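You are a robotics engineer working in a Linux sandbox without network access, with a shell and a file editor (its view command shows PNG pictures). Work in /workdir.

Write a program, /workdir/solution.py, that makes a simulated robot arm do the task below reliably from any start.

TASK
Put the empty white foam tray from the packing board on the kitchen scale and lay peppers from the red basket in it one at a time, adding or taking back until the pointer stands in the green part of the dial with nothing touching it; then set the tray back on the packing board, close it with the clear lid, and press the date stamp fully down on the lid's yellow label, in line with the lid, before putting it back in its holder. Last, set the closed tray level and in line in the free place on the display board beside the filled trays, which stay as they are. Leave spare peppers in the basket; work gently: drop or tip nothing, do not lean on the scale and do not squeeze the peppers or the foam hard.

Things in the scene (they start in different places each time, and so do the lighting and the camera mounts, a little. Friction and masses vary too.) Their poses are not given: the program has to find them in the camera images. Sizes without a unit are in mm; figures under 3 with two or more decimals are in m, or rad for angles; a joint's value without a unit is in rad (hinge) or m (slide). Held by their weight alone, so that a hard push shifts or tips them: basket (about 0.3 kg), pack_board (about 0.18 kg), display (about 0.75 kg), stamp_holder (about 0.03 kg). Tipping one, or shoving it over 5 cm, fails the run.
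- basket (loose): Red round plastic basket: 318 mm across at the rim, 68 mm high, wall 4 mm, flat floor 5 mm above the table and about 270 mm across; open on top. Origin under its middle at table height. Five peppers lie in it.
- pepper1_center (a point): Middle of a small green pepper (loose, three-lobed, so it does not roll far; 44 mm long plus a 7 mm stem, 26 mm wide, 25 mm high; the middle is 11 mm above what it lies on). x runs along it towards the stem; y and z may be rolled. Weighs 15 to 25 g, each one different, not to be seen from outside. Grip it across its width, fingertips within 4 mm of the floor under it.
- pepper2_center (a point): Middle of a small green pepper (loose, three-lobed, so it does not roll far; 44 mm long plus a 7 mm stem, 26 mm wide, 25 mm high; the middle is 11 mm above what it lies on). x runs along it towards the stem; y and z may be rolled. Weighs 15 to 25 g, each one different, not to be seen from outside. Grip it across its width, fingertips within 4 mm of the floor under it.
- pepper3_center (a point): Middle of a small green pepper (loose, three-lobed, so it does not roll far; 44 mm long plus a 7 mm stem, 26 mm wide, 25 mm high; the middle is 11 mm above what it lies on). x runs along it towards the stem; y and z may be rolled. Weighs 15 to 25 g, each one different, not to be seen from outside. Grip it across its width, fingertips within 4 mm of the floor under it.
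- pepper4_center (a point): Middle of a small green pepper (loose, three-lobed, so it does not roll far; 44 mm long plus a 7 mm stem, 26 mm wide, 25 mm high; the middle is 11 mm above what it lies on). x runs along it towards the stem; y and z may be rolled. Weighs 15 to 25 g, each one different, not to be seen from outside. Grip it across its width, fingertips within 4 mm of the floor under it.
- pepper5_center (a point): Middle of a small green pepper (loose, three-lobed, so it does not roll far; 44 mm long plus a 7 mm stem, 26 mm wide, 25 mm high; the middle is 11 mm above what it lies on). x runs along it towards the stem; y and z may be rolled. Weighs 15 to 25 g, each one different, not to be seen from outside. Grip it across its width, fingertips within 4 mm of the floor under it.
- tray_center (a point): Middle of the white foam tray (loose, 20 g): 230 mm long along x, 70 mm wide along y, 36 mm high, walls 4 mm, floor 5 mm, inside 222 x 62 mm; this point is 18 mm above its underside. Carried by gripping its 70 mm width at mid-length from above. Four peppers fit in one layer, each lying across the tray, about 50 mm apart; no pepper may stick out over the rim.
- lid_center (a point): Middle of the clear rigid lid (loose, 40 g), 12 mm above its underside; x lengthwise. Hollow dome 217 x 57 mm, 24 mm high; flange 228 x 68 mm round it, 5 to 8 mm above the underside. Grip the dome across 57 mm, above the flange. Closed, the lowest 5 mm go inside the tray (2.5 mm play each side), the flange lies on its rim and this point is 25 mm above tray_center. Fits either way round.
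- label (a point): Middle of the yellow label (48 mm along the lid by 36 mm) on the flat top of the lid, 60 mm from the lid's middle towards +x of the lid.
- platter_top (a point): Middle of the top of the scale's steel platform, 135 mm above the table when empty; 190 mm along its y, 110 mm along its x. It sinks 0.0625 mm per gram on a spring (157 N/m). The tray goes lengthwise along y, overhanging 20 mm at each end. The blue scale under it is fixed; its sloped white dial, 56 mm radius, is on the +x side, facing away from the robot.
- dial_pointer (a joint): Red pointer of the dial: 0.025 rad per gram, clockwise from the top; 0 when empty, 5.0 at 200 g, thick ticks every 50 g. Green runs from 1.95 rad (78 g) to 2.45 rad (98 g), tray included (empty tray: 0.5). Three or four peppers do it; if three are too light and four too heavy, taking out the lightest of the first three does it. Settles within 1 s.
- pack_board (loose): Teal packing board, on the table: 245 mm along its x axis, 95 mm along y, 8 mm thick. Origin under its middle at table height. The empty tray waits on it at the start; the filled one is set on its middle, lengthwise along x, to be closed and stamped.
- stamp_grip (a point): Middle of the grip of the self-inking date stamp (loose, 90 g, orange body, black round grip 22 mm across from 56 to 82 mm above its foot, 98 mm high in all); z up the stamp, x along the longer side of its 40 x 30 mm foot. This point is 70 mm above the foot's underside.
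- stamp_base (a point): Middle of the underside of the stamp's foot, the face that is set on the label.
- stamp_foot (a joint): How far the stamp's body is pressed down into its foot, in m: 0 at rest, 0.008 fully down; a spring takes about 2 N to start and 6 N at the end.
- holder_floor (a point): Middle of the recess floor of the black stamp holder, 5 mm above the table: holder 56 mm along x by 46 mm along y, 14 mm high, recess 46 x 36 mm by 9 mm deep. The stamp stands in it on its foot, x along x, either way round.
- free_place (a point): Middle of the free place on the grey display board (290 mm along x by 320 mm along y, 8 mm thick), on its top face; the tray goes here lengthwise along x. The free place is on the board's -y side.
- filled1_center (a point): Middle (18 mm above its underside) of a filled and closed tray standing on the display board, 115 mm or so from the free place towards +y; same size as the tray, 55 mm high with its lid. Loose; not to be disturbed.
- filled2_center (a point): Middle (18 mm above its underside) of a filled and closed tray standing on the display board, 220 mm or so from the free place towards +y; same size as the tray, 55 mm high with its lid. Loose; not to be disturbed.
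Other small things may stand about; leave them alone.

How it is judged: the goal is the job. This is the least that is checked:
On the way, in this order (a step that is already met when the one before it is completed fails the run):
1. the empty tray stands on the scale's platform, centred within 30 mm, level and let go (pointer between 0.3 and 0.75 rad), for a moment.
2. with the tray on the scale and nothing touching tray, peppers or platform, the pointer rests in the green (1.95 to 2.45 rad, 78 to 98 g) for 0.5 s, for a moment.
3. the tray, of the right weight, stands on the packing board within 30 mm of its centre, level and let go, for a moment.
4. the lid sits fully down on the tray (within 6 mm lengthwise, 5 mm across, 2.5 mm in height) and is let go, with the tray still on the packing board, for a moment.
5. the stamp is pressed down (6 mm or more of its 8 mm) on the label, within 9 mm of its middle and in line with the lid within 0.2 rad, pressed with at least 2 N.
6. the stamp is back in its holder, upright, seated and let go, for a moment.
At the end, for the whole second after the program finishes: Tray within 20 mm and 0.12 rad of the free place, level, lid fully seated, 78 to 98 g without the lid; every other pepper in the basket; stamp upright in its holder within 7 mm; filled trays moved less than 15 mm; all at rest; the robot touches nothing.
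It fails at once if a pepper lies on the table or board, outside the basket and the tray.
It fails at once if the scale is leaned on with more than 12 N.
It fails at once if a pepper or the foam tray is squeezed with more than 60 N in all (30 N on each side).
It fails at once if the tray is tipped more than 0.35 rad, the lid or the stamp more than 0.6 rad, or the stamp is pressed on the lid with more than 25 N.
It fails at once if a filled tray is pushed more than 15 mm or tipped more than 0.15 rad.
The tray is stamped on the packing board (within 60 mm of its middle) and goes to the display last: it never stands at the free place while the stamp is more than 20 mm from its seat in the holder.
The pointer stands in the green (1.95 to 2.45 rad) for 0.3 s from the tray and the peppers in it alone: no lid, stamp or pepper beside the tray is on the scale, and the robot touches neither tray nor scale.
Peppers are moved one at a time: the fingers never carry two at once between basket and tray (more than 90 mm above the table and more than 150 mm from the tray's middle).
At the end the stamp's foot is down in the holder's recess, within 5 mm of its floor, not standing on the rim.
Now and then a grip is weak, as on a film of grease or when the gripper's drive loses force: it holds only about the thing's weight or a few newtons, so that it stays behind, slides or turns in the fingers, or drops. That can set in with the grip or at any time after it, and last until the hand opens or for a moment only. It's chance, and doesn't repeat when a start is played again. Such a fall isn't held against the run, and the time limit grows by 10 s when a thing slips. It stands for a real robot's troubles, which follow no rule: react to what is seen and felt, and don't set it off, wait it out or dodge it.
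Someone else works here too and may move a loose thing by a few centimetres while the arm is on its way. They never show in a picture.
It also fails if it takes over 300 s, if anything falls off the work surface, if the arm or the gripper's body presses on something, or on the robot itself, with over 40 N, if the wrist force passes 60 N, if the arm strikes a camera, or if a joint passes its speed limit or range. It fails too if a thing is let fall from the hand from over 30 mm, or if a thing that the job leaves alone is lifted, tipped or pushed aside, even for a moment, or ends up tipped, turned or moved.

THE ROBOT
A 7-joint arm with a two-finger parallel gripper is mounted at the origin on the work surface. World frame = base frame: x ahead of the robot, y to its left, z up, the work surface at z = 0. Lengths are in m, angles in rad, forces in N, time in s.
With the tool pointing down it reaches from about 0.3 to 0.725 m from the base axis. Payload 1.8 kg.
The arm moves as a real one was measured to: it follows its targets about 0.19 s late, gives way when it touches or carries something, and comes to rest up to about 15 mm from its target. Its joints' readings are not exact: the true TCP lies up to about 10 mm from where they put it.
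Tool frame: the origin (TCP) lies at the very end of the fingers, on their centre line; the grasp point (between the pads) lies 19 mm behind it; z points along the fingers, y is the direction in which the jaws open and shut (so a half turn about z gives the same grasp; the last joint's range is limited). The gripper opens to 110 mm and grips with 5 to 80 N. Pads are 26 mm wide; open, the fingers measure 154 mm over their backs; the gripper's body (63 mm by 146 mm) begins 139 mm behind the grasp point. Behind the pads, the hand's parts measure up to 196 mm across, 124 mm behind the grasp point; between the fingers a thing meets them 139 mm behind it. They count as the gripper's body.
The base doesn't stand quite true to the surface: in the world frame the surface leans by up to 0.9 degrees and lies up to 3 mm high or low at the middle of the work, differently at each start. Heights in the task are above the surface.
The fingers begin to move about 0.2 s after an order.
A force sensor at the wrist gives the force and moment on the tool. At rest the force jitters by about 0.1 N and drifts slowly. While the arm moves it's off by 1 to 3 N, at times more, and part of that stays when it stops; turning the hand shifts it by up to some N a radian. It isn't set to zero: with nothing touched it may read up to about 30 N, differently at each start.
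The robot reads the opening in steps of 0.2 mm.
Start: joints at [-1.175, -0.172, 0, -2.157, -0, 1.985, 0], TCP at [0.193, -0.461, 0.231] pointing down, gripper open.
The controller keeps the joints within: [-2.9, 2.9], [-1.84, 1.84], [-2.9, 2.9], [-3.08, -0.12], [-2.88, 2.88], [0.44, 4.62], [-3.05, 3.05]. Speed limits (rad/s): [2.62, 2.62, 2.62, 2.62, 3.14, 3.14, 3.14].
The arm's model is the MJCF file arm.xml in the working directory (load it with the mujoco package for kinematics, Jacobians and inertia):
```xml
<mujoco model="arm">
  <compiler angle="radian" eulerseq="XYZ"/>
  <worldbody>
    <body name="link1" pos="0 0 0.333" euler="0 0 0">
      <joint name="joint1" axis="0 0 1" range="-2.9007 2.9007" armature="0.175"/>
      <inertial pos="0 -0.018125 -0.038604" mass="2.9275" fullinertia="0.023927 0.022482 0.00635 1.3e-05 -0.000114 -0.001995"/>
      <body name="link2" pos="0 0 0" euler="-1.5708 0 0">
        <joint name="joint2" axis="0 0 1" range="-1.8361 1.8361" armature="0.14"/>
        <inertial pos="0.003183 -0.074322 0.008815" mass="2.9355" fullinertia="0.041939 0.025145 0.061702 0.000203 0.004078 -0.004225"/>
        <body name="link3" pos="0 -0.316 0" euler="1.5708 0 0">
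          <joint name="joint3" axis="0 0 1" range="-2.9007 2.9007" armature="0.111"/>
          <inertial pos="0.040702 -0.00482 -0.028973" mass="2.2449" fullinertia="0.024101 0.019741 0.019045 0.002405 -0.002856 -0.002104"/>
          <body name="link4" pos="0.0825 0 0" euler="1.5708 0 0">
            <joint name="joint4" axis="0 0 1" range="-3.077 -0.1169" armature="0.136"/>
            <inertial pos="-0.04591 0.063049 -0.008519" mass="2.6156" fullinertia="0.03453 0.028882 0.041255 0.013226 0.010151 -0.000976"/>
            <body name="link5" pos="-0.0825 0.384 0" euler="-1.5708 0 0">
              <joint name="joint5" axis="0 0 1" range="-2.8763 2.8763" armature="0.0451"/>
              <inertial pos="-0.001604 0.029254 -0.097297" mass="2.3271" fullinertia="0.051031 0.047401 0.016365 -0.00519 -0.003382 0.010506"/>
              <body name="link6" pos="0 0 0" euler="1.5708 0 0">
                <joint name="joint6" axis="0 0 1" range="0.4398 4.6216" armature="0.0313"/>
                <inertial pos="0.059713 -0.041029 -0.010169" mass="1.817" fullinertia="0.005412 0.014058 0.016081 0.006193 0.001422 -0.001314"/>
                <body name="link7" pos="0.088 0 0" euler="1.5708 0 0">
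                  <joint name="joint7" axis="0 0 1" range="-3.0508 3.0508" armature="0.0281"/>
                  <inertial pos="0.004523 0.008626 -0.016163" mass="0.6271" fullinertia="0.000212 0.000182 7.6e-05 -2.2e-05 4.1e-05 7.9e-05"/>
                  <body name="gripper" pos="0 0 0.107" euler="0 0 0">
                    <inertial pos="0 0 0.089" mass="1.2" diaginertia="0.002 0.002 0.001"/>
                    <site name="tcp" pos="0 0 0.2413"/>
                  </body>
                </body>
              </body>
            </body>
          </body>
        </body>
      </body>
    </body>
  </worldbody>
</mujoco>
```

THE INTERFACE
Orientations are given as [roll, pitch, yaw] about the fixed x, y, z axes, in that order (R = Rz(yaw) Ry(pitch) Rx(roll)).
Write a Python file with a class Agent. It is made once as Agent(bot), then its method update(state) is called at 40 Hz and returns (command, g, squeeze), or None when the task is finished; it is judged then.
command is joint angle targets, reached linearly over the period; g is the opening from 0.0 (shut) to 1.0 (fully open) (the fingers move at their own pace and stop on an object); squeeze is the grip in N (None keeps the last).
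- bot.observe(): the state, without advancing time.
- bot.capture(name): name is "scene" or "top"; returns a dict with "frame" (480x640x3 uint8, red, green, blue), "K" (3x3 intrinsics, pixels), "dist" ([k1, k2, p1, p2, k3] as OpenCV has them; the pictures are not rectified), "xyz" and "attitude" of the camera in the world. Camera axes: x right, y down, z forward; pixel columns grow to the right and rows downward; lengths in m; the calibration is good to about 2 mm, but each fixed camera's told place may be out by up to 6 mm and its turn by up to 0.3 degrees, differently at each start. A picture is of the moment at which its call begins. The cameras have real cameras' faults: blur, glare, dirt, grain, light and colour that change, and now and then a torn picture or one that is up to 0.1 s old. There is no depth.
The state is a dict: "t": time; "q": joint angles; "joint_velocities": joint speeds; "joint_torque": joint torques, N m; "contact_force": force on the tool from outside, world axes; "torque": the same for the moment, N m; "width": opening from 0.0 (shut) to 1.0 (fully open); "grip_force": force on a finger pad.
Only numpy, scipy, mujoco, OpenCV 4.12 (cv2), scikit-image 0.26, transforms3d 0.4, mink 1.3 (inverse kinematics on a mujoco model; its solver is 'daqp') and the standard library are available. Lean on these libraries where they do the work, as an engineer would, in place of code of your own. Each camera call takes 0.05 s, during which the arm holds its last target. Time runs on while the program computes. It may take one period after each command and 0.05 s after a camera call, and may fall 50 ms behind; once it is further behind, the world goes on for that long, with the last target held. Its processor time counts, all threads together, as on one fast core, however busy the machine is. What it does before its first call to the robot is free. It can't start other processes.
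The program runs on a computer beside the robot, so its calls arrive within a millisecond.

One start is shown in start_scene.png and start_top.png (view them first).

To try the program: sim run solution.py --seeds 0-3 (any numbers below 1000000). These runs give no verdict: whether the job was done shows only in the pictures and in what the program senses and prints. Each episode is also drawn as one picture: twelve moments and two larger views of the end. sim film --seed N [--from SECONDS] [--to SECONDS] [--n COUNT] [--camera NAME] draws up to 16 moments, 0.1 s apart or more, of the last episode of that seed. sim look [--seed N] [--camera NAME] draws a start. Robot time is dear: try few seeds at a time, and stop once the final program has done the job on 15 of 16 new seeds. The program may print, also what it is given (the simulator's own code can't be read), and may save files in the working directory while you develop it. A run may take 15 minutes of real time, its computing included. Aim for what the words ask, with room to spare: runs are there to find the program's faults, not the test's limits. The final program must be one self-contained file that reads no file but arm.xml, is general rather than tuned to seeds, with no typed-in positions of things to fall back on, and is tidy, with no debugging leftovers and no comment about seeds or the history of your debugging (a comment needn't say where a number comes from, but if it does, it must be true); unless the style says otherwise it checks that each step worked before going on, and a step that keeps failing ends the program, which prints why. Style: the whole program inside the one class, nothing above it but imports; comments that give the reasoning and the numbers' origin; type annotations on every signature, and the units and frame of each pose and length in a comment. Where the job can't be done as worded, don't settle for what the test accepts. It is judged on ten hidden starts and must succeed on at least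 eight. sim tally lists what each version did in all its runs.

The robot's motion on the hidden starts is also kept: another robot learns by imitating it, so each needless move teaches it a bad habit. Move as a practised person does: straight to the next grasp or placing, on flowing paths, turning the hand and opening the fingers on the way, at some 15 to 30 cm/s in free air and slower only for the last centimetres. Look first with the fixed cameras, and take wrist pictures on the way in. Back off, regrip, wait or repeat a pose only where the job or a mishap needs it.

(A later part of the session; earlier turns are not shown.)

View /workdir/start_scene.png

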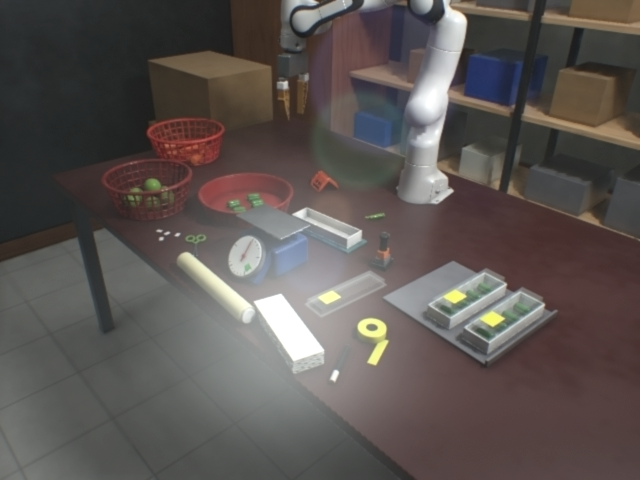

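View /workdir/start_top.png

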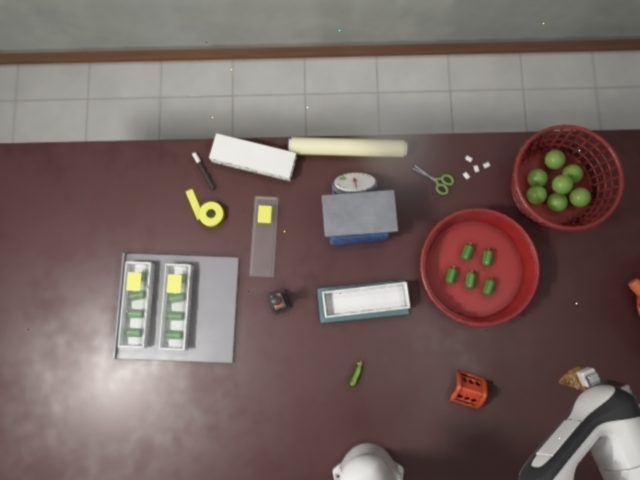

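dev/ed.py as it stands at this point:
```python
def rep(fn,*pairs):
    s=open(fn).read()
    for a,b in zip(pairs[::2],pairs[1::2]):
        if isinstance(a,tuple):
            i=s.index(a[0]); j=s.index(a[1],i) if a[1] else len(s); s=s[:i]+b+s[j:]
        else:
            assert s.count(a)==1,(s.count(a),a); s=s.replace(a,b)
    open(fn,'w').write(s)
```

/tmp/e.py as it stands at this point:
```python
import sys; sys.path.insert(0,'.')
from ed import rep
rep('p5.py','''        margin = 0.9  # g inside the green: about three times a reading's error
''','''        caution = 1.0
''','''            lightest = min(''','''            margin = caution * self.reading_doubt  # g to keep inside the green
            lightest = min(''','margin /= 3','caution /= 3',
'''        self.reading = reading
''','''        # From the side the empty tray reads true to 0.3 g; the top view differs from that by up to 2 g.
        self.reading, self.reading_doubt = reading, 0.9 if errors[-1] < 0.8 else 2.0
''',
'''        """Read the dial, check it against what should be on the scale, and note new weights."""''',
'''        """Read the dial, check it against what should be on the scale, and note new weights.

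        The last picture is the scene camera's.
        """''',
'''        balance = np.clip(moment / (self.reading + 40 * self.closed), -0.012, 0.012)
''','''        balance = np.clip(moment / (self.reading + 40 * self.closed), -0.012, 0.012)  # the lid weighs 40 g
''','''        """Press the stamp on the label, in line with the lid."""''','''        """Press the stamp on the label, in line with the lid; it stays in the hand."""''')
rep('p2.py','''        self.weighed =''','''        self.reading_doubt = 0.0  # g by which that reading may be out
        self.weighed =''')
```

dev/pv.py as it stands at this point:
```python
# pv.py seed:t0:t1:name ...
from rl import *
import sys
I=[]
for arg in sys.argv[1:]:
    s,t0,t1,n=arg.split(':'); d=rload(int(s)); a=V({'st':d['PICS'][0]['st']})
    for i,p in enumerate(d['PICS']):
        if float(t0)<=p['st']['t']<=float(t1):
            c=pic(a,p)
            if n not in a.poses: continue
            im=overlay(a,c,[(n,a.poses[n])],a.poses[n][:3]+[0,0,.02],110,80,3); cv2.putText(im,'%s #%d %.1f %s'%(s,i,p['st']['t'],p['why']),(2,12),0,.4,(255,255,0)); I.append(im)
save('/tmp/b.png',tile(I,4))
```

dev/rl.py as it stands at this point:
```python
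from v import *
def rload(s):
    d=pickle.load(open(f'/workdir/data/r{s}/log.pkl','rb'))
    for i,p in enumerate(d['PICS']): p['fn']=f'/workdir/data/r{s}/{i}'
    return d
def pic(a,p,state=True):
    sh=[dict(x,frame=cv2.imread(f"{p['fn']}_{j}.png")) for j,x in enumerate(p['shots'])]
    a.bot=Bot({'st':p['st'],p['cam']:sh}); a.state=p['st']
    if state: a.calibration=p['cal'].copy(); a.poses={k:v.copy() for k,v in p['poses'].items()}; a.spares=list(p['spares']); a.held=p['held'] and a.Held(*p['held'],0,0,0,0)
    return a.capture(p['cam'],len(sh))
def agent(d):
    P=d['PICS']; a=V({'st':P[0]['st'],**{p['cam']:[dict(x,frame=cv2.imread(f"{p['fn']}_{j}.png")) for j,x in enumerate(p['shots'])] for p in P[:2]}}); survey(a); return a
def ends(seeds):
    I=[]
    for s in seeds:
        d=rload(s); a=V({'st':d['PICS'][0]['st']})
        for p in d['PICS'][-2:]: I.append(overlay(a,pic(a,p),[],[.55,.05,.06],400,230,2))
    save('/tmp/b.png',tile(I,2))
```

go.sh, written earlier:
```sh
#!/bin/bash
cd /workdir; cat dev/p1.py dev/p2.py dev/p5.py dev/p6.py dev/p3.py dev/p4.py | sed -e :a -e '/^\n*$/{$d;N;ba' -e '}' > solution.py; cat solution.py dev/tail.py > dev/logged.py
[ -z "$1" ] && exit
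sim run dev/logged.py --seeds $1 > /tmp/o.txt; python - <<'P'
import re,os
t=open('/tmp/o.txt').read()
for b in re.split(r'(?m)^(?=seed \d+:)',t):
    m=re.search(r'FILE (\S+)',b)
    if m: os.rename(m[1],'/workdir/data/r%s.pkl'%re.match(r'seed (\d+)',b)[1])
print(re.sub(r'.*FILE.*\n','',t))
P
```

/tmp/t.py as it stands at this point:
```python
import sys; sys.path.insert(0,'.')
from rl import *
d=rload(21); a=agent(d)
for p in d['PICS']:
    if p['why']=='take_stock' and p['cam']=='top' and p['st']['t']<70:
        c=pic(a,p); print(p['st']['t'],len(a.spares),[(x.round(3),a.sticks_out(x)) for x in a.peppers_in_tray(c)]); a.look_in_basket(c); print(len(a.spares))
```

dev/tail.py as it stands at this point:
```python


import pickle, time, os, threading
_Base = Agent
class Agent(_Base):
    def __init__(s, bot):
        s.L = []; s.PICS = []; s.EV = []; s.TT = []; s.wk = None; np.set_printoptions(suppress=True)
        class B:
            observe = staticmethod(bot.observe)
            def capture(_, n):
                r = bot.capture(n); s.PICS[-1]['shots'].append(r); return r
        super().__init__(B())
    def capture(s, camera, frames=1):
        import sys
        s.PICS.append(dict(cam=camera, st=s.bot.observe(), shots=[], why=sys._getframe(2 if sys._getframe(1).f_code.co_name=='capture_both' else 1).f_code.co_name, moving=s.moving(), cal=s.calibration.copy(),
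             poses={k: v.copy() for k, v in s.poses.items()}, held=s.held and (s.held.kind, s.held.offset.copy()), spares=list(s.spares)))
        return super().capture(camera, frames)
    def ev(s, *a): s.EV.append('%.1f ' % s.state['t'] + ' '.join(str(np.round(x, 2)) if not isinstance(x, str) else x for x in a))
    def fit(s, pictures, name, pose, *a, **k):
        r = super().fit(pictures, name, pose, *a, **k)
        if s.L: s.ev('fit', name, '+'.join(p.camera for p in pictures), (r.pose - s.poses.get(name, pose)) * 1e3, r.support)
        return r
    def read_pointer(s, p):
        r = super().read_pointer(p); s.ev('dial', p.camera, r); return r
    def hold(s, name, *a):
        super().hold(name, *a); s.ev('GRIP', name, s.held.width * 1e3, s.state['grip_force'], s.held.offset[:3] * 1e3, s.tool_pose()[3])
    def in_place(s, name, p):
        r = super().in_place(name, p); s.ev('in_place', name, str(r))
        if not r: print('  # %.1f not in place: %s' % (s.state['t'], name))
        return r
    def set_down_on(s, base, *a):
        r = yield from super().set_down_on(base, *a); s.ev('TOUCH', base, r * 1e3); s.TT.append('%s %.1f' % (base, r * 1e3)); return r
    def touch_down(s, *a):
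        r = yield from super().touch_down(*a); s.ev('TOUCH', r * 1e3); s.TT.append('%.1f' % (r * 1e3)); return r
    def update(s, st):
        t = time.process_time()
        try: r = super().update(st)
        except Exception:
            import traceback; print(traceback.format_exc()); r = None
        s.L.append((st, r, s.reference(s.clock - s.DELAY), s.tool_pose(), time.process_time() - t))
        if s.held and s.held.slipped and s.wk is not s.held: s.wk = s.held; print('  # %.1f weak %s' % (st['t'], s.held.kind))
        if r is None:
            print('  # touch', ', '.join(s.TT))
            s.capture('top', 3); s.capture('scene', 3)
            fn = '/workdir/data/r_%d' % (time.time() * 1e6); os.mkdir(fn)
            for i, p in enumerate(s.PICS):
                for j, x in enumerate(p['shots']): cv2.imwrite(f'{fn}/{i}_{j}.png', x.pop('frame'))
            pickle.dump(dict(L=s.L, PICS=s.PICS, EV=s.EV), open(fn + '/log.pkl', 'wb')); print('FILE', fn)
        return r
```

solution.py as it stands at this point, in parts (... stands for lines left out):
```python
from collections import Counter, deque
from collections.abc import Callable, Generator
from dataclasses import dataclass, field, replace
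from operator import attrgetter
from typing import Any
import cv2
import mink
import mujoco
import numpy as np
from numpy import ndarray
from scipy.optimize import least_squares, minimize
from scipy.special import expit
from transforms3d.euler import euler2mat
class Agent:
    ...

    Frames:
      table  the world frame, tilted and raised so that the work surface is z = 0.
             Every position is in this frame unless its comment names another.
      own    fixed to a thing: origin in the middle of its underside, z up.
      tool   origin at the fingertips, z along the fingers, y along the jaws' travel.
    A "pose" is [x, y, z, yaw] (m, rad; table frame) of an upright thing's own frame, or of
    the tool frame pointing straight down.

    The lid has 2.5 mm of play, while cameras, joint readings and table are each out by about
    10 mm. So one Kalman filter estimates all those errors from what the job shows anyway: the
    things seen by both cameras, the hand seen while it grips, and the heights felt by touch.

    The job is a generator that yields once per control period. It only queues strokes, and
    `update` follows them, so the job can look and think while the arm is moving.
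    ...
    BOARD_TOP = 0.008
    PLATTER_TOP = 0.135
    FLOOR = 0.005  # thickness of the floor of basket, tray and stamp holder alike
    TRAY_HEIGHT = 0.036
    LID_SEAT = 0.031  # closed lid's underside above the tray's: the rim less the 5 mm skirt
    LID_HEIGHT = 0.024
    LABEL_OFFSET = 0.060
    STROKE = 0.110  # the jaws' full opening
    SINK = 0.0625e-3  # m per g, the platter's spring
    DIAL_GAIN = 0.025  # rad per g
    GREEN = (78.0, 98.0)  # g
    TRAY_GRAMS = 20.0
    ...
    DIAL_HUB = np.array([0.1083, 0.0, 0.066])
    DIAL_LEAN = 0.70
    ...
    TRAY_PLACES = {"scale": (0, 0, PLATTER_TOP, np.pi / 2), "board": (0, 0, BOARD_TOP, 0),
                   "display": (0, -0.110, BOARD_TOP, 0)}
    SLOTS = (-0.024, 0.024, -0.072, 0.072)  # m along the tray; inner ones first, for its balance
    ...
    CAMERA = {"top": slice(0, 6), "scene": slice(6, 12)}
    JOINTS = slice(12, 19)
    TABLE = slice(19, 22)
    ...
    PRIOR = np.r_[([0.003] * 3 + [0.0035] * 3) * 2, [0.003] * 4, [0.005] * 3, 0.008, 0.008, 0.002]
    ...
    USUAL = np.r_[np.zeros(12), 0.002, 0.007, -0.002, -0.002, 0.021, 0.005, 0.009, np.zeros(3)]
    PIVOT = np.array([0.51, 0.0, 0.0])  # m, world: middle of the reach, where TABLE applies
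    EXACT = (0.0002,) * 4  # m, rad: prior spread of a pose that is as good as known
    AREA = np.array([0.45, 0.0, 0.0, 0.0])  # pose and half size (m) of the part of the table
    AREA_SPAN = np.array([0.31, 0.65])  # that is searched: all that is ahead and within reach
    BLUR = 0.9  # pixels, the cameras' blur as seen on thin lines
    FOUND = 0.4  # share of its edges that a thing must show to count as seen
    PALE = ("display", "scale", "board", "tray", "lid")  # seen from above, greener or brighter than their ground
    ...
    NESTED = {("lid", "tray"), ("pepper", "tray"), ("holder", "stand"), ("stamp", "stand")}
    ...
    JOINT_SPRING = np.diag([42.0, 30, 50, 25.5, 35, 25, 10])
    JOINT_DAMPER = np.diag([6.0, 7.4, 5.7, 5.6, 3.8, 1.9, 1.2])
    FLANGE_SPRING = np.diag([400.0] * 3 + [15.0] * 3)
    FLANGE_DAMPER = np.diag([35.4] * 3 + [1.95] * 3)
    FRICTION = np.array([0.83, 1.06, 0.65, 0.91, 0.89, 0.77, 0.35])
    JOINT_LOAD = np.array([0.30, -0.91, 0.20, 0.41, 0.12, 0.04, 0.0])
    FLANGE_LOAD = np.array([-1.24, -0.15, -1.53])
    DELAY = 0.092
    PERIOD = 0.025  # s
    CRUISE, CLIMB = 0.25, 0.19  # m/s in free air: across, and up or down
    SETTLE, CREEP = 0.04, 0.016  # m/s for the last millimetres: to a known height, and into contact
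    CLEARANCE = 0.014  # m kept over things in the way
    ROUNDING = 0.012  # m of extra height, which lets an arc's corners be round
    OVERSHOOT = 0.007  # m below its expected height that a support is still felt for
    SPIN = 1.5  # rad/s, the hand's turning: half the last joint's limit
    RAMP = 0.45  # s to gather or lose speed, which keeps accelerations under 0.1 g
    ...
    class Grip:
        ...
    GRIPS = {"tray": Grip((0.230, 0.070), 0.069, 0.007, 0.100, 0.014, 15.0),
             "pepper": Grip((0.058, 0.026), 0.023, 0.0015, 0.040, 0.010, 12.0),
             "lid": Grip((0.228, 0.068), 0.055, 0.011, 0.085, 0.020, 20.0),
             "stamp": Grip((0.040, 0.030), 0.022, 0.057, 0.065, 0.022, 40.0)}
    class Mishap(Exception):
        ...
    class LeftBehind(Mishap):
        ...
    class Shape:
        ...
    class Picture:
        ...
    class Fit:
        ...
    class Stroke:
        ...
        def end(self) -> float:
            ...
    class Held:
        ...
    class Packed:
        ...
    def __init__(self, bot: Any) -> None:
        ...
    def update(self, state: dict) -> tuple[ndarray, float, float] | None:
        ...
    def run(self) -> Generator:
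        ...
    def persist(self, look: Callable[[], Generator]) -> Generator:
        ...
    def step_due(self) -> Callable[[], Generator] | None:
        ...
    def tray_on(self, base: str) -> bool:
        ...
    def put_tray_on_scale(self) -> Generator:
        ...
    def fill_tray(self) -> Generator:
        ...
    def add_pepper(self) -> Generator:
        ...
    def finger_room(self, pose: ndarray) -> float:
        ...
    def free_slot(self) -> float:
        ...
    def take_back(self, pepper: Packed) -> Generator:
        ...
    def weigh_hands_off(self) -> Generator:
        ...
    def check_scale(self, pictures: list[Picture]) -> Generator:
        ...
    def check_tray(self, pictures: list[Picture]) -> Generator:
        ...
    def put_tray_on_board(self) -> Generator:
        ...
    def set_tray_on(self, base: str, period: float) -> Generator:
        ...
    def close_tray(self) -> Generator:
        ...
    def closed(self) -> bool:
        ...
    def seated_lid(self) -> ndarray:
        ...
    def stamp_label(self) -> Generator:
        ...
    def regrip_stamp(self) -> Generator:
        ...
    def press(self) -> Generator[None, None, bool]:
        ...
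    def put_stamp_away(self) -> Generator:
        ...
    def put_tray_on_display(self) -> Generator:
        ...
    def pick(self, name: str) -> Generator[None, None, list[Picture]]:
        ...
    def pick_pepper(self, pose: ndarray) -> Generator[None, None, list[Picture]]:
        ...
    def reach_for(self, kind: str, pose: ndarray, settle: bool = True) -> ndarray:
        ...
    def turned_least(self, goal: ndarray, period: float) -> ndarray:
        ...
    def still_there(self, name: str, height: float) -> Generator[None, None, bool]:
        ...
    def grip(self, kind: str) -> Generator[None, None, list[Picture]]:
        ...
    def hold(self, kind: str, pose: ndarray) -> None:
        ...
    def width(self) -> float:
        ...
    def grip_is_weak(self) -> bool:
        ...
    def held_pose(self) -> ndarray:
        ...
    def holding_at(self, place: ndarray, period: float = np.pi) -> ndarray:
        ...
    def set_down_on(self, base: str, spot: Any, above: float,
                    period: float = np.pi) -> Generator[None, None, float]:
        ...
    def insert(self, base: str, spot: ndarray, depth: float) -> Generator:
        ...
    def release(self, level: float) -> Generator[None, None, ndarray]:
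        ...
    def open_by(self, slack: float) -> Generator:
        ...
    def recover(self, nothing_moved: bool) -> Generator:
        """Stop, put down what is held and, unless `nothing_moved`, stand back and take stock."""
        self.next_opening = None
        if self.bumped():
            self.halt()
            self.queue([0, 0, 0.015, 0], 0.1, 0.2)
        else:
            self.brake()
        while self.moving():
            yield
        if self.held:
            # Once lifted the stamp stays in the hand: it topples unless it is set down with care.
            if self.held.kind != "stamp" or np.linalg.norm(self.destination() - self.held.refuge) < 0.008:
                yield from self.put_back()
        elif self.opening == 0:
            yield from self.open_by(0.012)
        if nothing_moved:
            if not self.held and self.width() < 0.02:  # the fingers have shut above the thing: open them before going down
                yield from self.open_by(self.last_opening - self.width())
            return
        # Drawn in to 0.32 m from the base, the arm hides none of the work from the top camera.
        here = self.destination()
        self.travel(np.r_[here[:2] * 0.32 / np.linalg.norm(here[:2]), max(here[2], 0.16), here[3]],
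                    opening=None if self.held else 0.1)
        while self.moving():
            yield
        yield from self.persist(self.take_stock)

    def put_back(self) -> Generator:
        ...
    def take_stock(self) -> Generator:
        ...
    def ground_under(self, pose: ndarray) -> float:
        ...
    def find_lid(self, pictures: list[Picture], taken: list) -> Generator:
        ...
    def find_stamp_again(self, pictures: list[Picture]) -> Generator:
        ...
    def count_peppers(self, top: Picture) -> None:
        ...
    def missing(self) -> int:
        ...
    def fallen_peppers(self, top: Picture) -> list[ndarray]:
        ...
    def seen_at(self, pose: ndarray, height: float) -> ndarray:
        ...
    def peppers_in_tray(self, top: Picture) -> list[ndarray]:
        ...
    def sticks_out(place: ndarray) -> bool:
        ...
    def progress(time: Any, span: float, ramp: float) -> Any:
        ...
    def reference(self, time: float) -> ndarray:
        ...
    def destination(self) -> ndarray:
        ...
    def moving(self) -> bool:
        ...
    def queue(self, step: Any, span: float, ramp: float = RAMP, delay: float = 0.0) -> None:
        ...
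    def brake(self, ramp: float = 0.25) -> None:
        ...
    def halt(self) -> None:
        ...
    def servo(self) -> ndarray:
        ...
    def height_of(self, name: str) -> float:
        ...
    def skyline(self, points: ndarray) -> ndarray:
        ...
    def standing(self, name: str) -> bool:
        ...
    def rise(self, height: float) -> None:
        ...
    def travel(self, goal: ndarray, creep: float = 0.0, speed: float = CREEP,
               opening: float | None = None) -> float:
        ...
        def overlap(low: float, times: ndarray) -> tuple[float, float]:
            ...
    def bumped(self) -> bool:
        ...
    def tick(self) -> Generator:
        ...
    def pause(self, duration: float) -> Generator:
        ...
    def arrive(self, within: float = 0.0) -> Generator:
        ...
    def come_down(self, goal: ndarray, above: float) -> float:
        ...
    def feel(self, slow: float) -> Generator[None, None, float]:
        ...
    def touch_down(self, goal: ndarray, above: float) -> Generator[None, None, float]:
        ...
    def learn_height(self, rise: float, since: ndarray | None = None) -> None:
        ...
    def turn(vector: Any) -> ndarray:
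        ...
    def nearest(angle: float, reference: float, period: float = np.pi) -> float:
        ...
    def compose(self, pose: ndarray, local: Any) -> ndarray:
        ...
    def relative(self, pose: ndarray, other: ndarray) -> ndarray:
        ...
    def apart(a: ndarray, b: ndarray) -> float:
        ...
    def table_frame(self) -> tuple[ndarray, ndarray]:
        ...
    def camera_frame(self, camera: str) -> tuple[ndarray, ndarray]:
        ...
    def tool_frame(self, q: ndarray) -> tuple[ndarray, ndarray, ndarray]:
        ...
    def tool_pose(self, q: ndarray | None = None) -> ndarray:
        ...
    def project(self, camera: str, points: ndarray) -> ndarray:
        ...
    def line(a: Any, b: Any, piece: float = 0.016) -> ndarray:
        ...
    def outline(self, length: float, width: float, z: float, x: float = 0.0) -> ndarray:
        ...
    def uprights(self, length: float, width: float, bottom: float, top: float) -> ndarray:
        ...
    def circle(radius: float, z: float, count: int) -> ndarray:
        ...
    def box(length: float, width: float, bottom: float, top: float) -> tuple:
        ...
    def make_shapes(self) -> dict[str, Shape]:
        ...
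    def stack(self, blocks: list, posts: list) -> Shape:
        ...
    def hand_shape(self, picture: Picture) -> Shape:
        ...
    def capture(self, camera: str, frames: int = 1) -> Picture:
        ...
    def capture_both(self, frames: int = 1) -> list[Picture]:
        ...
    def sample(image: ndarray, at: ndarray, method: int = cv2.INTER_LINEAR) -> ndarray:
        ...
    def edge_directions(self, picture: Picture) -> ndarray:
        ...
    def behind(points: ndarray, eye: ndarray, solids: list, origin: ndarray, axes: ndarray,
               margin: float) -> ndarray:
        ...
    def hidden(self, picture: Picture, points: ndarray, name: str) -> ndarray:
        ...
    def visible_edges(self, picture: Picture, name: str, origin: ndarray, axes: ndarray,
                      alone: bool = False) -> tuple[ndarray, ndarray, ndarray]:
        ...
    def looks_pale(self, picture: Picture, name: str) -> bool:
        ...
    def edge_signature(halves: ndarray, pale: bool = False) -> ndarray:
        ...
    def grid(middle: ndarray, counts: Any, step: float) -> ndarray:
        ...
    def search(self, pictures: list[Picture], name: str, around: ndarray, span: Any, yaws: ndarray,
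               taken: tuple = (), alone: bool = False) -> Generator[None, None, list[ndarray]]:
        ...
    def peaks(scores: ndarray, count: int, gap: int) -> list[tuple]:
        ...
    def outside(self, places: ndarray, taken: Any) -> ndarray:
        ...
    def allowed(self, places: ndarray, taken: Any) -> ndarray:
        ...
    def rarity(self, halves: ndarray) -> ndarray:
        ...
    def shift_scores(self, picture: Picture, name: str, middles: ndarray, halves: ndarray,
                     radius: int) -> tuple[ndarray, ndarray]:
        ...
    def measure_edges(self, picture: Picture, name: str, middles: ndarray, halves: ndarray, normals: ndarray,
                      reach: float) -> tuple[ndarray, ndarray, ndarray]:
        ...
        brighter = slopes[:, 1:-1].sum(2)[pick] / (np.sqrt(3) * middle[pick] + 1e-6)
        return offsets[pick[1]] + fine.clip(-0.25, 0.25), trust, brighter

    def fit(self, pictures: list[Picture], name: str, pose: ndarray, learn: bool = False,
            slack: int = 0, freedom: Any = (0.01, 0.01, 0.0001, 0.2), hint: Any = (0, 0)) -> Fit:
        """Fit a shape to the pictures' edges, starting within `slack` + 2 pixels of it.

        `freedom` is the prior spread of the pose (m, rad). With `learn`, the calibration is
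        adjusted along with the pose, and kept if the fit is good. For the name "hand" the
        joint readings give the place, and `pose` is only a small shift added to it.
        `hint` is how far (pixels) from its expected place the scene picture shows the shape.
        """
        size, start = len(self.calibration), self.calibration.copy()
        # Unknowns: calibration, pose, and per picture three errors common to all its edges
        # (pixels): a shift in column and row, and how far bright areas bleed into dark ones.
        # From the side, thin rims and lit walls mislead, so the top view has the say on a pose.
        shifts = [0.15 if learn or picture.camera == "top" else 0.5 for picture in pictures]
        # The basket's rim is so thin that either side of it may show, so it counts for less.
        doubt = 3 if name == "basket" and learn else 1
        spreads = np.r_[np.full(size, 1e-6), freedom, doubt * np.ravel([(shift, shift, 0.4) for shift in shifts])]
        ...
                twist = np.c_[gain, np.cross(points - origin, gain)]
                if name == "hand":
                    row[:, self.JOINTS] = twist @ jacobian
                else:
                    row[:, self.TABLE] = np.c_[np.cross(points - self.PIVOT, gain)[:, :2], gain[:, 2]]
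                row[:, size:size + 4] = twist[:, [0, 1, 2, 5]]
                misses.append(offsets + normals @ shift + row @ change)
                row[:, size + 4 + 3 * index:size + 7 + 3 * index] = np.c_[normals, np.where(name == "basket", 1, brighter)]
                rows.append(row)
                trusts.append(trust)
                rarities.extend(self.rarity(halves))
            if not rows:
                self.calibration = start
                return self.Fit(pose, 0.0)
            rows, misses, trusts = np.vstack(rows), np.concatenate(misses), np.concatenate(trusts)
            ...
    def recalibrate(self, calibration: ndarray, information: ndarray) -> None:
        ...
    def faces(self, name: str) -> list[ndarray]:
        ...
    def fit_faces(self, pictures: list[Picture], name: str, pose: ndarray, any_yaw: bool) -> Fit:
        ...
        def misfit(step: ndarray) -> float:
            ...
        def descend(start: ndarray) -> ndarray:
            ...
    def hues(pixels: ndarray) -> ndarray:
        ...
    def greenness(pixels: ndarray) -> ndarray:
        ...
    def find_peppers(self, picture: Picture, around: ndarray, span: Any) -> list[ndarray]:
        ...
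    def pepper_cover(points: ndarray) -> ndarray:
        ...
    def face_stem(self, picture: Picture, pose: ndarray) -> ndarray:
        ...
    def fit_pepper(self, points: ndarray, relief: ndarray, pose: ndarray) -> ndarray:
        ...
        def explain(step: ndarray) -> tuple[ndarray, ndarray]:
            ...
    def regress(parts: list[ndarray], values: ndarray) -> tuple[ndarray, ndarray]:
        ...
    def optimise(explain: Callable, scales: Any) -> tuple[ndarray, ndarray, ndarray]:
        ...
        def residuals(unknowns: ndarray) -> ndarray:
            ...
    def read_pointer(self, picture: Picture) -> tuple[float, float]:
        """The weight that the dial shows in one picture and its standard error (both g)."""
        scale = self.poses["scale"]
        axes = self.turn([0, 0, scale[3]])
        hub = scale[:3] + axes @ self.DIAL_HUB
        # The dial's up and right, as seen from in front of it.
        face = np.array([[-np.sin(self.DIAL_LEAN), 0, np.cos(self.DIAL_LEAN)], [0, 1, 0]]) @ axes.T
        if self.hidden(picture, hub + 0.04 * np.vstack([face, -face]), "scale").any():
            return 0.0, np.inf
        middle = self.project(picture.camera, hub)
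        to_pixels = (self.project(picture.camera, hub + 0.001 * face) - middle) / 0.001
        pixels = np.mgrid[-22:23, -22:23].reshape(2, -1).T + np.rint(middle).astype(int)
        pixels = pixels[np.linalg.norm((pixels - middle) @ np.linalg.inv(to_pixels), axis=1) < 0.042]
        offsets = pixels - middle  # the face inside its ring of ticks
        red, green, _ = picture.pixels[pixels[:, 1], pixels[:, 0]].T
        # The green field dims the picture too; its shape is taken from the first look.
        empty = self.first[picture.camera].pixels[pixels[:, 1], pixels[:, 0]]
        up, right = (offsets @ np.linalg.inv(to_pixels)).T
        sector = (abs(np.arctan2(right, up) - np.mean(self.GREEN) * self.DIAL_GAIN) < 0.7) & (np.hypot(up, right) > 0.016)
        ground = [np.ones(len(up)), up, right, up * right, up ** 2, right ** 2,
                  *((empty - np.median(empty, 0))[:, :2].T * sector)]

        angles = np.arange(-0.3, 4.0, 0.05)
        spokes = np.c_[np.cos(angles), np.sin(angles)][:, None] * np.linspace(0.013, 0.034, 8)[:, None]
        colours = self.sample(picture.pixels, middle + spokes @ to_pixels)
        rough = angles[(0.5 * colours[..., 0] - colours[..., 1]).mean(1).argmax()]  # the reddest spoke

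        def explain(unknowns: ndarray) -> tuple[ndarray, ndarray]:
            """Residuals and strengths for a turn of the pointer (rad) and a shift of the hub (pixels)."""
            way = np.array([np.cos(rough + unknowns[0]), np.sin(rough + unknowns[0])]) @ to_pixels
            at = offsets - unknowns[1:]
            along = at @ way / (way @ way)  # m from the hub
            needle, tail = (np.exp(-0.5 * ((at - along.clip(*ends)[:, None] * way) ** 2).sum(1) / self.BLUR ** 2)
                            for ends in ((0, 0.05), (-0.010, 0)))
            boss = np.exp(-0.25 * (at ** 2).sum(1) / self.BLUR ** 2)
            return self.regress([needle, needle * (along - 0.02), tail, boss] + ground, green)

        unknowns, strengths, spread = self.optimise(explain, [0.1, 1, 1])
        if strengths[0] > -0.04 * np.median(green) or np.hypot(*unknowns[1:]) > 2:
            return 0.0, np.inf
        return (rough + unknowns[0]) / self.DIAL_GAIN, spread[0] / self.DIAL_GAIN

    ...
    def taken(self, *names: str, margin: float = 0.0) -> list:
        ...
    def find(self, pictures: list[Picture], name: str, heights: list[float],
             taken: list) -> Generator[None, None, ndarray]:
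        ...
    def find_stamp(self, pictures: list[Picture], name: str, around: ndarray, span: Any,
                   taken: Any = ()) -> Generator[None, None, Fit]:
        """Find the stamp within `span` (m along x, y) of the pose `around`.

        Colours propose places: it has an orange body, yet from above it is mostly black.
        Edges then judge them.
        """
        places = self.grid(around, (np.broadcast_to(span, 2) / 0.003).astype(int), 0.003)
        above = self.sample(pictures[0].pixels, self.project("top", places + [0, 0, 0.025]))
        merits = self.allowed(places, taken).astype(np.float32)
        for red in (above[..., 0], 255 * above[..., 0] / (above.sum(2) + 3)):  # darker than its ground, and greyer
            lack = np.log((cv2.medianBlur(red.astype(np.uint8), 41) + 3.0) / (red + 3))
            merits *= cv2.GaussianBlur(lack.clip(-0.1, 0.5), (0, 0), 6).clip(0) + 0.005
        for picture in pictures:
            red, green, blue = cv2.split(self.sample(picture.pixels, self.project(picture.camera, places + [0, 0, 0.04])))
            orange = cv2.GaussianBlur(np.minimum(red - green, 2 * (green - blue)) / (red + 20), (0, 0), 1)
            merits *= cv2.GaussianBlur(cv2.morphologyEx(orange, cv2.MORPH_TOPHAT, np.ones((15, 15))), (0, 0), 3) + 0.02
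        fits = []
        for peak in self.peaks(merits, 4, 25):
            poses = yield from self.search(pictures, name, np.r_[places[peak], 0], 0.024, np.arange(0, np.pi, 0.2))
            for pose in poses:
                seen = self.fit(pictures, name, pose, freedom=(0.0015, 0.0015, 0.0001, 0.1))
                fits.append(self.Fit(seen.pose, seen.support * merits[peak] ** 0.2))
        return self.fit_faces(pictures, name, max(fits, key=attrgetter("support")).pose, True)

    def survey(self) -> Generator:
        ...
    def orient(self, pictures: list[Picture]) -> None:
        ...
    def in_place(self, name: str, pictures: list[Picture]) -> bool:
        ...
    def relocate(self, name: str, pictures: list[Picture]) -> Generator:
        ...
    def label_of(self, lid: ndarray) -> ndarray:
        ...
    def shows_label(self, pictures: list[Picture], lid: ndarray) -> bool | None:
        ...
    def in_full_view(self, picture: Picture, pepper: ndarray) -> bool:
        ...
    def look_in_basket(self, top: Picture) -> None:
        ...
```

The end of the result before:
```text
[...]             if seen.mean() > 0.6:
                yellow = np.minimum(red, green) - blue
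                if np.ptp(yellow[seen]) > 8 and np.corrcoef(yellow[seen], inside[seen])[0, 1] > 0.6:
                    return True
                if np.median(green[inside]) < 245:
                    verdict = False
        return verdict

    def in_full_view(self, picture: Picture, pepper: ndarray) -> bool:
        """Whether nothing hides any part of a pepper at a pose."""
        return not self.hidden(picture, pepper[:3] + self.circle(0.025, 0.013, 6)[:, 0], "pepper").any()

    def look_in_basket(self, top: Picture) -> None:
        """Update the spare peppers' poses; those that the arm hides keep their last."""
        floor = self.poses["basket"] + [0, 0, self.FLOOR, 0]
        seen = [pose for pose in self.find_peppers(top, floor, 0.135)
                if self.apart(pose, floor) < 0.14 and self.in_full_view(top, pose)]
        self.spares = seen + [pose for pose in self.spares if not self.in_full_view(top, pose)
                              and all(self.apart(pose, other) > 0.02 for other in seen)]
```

```bash
cd /workdir/dev && export OMP_NUM_THREADS=1 && cat > /tmp/e.py <<'E'
import sys; sys.path.insert(0,'.')
from ed import rep
rep('p5.py','# the fingers have shut above the thing: open them before going down','# shut above the thing: open before going down')
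rep('p3.py','''                row[:, size + 4 + 3 * index:size + 7 + 3 * index] = np.c_[normals, np.where(name == "basket", 1, brighter)]
''','''                bleed = np.ones(len(points)) if name == "basket" else brighter  # its radius is in doubt
                row[:, size + 4 + 3 * index:size + 7 + 3 * index] = np.c_[normals, bleed]
''',('        `freedom` is the prior','        """\n        size, start'),'''        `freedom` is the prior spread of the pose (m, rad). With `learn`, the calibration is
        adjusted along with the pose, and kept if the fit is good. For the name "hand" the joint
        readings give the place, and `pose` is only a small shift added to it. `hint` is how far
        (pixels) from its expected place the scene picture shows the shape.
''')
rep('p4.py','''        sector = (abs(np.arctan2(right, up) - np.mean(self.GREEN) * self.DIAL_GAIN) < 0.7) & (np.hypot(up, right) > 0.016)
''','''        sector = abs(np.arctan2(right, up) - np.mean(self.GREEN) * self.DIAL_GAIN) < 0.7
        sector &= np.hypot(up, right) > 0.016
''','''            red, green, blue = cv2.split(self.sample(picture.pixels, self.project(picture.camera, places + [0, 0, 0.04])))
''','''            body = self.project(picture.camera, places + [0, 0, 0.04])
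            red, green, blue = cv2.split(self.sample(picture.pixels, body))
''')
rep('p1.py','''    the tool frame pointing straight down.
''','''    the tool frame pointing straight down. The "stand" is the holder with the stamp in it.
''')
E
python /tmp/e.py; ./go.sh; cd ..; awk 'length>120' solution.py; sim run solution.py --seeds 100-107
```

```text
unused {'CREEP', 'Grip'}
seed 100: ran (65.04 s, 1.82 s of it while the program computed)
  peaks (forces smoothed over 0.04 s; joint_speed as a share of its limit): {'wrist_N': 9.68, 'joint_speed': 0.49}
  printed:
    Done: 4 peppers, 93.2 g with the tray.
seed 101: ran (60.93 s, 1.78 s of it while the program computed)
  peaks (forces smoothed over 0.04 s; joint_speed as a share of its limit): {'wrist_N': 14.44, 'joint_speed': 0.63}
  printed:
    18.0 s, fill_tray: the grip on the pepper went weak.
    51.9 s, put_tray_on_display: the grip on the tray went weak.
    Done: 3 peppers, 87.3 g with the tray.
seed 102: ran (56.3 s, 1.8 s of it while the program computed)
  peaks (forces smoothed over 0.04 s; joint_speed as a share of its limit): {'wrist_N': 9.87, 'joint_speed': 0.65}; upsets: ['lid was moved 26 mm at 4.6 s']
  printed:
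    Done: 3 peppers, 81.1 g with the tray.
seed 103: ran (68.65 s, 1.9 s of it while the program computed)
  peaks (forces smoothed over 0.04 s; joint_speed as a share of its limit): {'wrist_N': 9.78, 'joint_speed': 0.64}; upsets: ['lid was moved 18 mm at 4.7 s']
  printed:
    Done: 3 peppers, 83.4 g with the tray.
seed 104: ran (61.98 s, 1.53 s of it while the program computed)
  peaks (forces smoothed over 0.04 s; joint_speed as a share of its limit): {'wrist_N': 10.82, 'joint_speed': 0.63}
  printed:
    Done: 3 peppers, 91.0 g with the tray.
seed 105: ran (117.73 s, 3.58 s of it while the program computed)
  peaks (forces smoothed over 0.04 s; joint_speed as a share of its limit): {'wrist_N': 5.14, 'joint_speed': 0.61}; upsets: ['lid was moved 29 mm at 34.0 s']
  printed:
    36.5 s, close_tray: a pepper lies on the tray's rim.
    44.1 s, close_tray: a pepper lies on the tray's rim.
    50.3 s, close_tray: a pepper lies on the tray's rim.
    56.4 s, close_tray: a pepper lies on the tray's rim.
    68.0 s, fill_tray: the fingers closed to 0 mm, not on the pepper.
    78.8 s, close_tray: a pepper lies on the tray's rim.
    91.4 s, fill_tray: the fingers closed to 0 mm, not on the pepper.
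    102.1 s, close_tray: a pepper lies on the tray's rim.
    113.8 s, fill_tray: the fingers closed to 0 mm, not on the pepper.
    Giving up: fill_tray keeps failing: the fingers closed to 0 mm, not on the pepper.
seed 106: ran (55.71 s, 1.83 s of it while the program computed)
  peaks (forces smoothed over 0.04 s; joint_speed as a share of its limit): {'wrist_N': 10.89, 'joint_speed': 0.64}
  printed:
    Done: 3 peppers, 83.2 g with the tray.
seed 107: ran (55.52 s, 1.59 s of it while the program computed)
  peaks (forces smoothed over 0.04 s; joint_speed as a share of its limit): {'wrist_N': 10.14, 'joint_speed': 0.64}
  printed:
    Done: 3 peppers, 83.8 g with the tray.
seed 100 drawn, picture: /workdir/pics/film_102_100.png
seed 101 drawn, picture: /workdir/pics/film_102_101.png
seed 102 drawn, picture: /workdir/pics/film_102_102.png
seed 103 drawn, picture: /workdir/pics/film_102_103.png
seed 104 drawn, picture: /workdir/pics/film_102_104.png
seed 105 drawn, picture: /workdir/pics/film_102_105.png
seed 106 drawn, picture: /workdir/pics/film_102_106.png
seed 107 drawn, picture: /workdir/pics/film_102_107.png
8 run
```

```bash
cd /workdir/dev && export OMP_NUM_THREADS=1 && cp tail.py /tmp/tail0.py && sed -i "s/        s.L.append((st, r,/        if st['t'] > 48: r = None\n&/" tail.py && ./go.sh 105; cp /tmp/tail0.py tail.py; python pv.py 105:23:48:tray;  cat > /tmp/t.py <<'E'
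import sys; sys.path.insert(0,'.')
from rl import *
for s in (105,16,17,18,19,20,23,28,29,46,50,22,9,11,14,8):
  d=rload(s); a=V({'st':d['PICS'][0]['st']})
  for p in d['PICS'][2:]:
    if p['why'] in('take_stock','grip') and p['cam']=='top' and p['st']['t']>25 and 'lid' in p['poses'] and p['poses']['tray'][2]<.05:
        c=pic(a,p); print(s,round(p['st']['t']),*[((x[[0,1,3]]*1e3).round(),a.sticks_out(x)) for x in a.peppers_in_tray(c)])
        if s!=105: break
E
python /tmp/t.py | sed 's/array//g'
```

View /tmp/b.png

```text
unused {'CREEP', 'Grip'}
seed 105: ran (50.28 s, 2.58 s of it while the program computed)
  peaks (forces smoothed over 0.04 s; joint_speed as a share of its limit): {'wrist_N': 4.82, 'joint_speed': 0.6}; upsets: ['lid was moved 29 mm at 33.8 s']
  printed:
      # 34.3 not in place: lid
      # 34.6 not in place: lid
    36.3 s, close_tray: a pepper lies on the tray's rim.
      # 36.6 weak lid
    44.0 s, close_tray: a pepper lies on the tray's rim.
      # touch -1.1, board -1.0
seed 105 drawn, picture: /workdir/pics/film_103_105.png
1 run

105 36 (([ -23.,   -1., 1579.]), False) (([  24.,   -3., 1599.]), False) (([  88.,   33., 3168.]), True)
105 41 (([ -23.,   -1., 1578.]), False) (([  24.,   -3., 1603.]), False) (([ -71.,   -2., 1600.]), False)
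105 44 (([ -23.,   -1., 1584.]), False) (([  24.,   -3., 1599.]), False) (([ 88.,  32., 103.]), True)
105 47 (([ -23.,   -1., 1577.]), False) (([  24.,   -3., 1603.]), False) (([ -71.,   -2., 1602.]), False)
16 36 (([ -72.,   -4., 1574.]), False) (([ -24.,   -4., 1570.]), False) (([  24.,   -3., 1648.]), False)
17 35 (([   24.,     3., -1531.]), False) (([  -71.,     4., -1562.]), False) (([ -25.,    5., 1608.]), False)
18 36 (([  23.,   -2., 1565.]), False) (([ -73.,   -1., 1580.]), False) (([ -25.,   -2., 1555.]), False)
19 43 (([ -25.,   -2., 1555.]), False) (([  71.,   -2., 1589.]), False) (([  23.,   -2., 1579.]), False)
20 43 (([ -72.,   -5., 1617.]), False) (([ -24.,   -4., 1568.]), False) (([  23.,   -4., 1605.]), False) (([  70.,   -4., 1594.]), False)
23 48 (([   72.,     2., -1572.]), False) (([  -22.,     2., -1500.]), False) (([   24.,     3., -1564.]), False)
28 38 (([ -73.,   -1., 1549.]), False) (([  23.,   -2., 1556.]), False) (([ -24.,   -1., 1586.]), False)
29 36 (([  -72.,     2., -1539.]), False) (([  -24.,     2., -1562.]), False) (([  23.,    3., 1594.]), False)
46 37 (([  22.,   -4., 1564.]), False) (([ -74.,   -4., 1582.]), False) (([ -26.,   -4., 1565.]), False)
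50 41 (([ -72.,   -4., 1586.]), False) (([  22.,    1., 1558.]), False) (([ -25.,   -4., 1577.]), False)
22 41 (([   23.,     3., -1546.]), False) (([  -24.,     3., -1554.]), False) (([  -71.,     1., -1547.]), False)
9 53 (([  25.,   -3., 1584.]), False) (([  71.,   -6., 1666.]), False)
11 46 (([  70.,   -3., 1573.]), False) (([  23.,   -2., 1591.]), False) (([ -23.,   -3., 1537.]), False)
14 51 (([  72.,   -2., 1557.]), False) (([  25.,   -2., 1574.]), False) (([ -23.,   -3., 1558.]), False)
8 49
```

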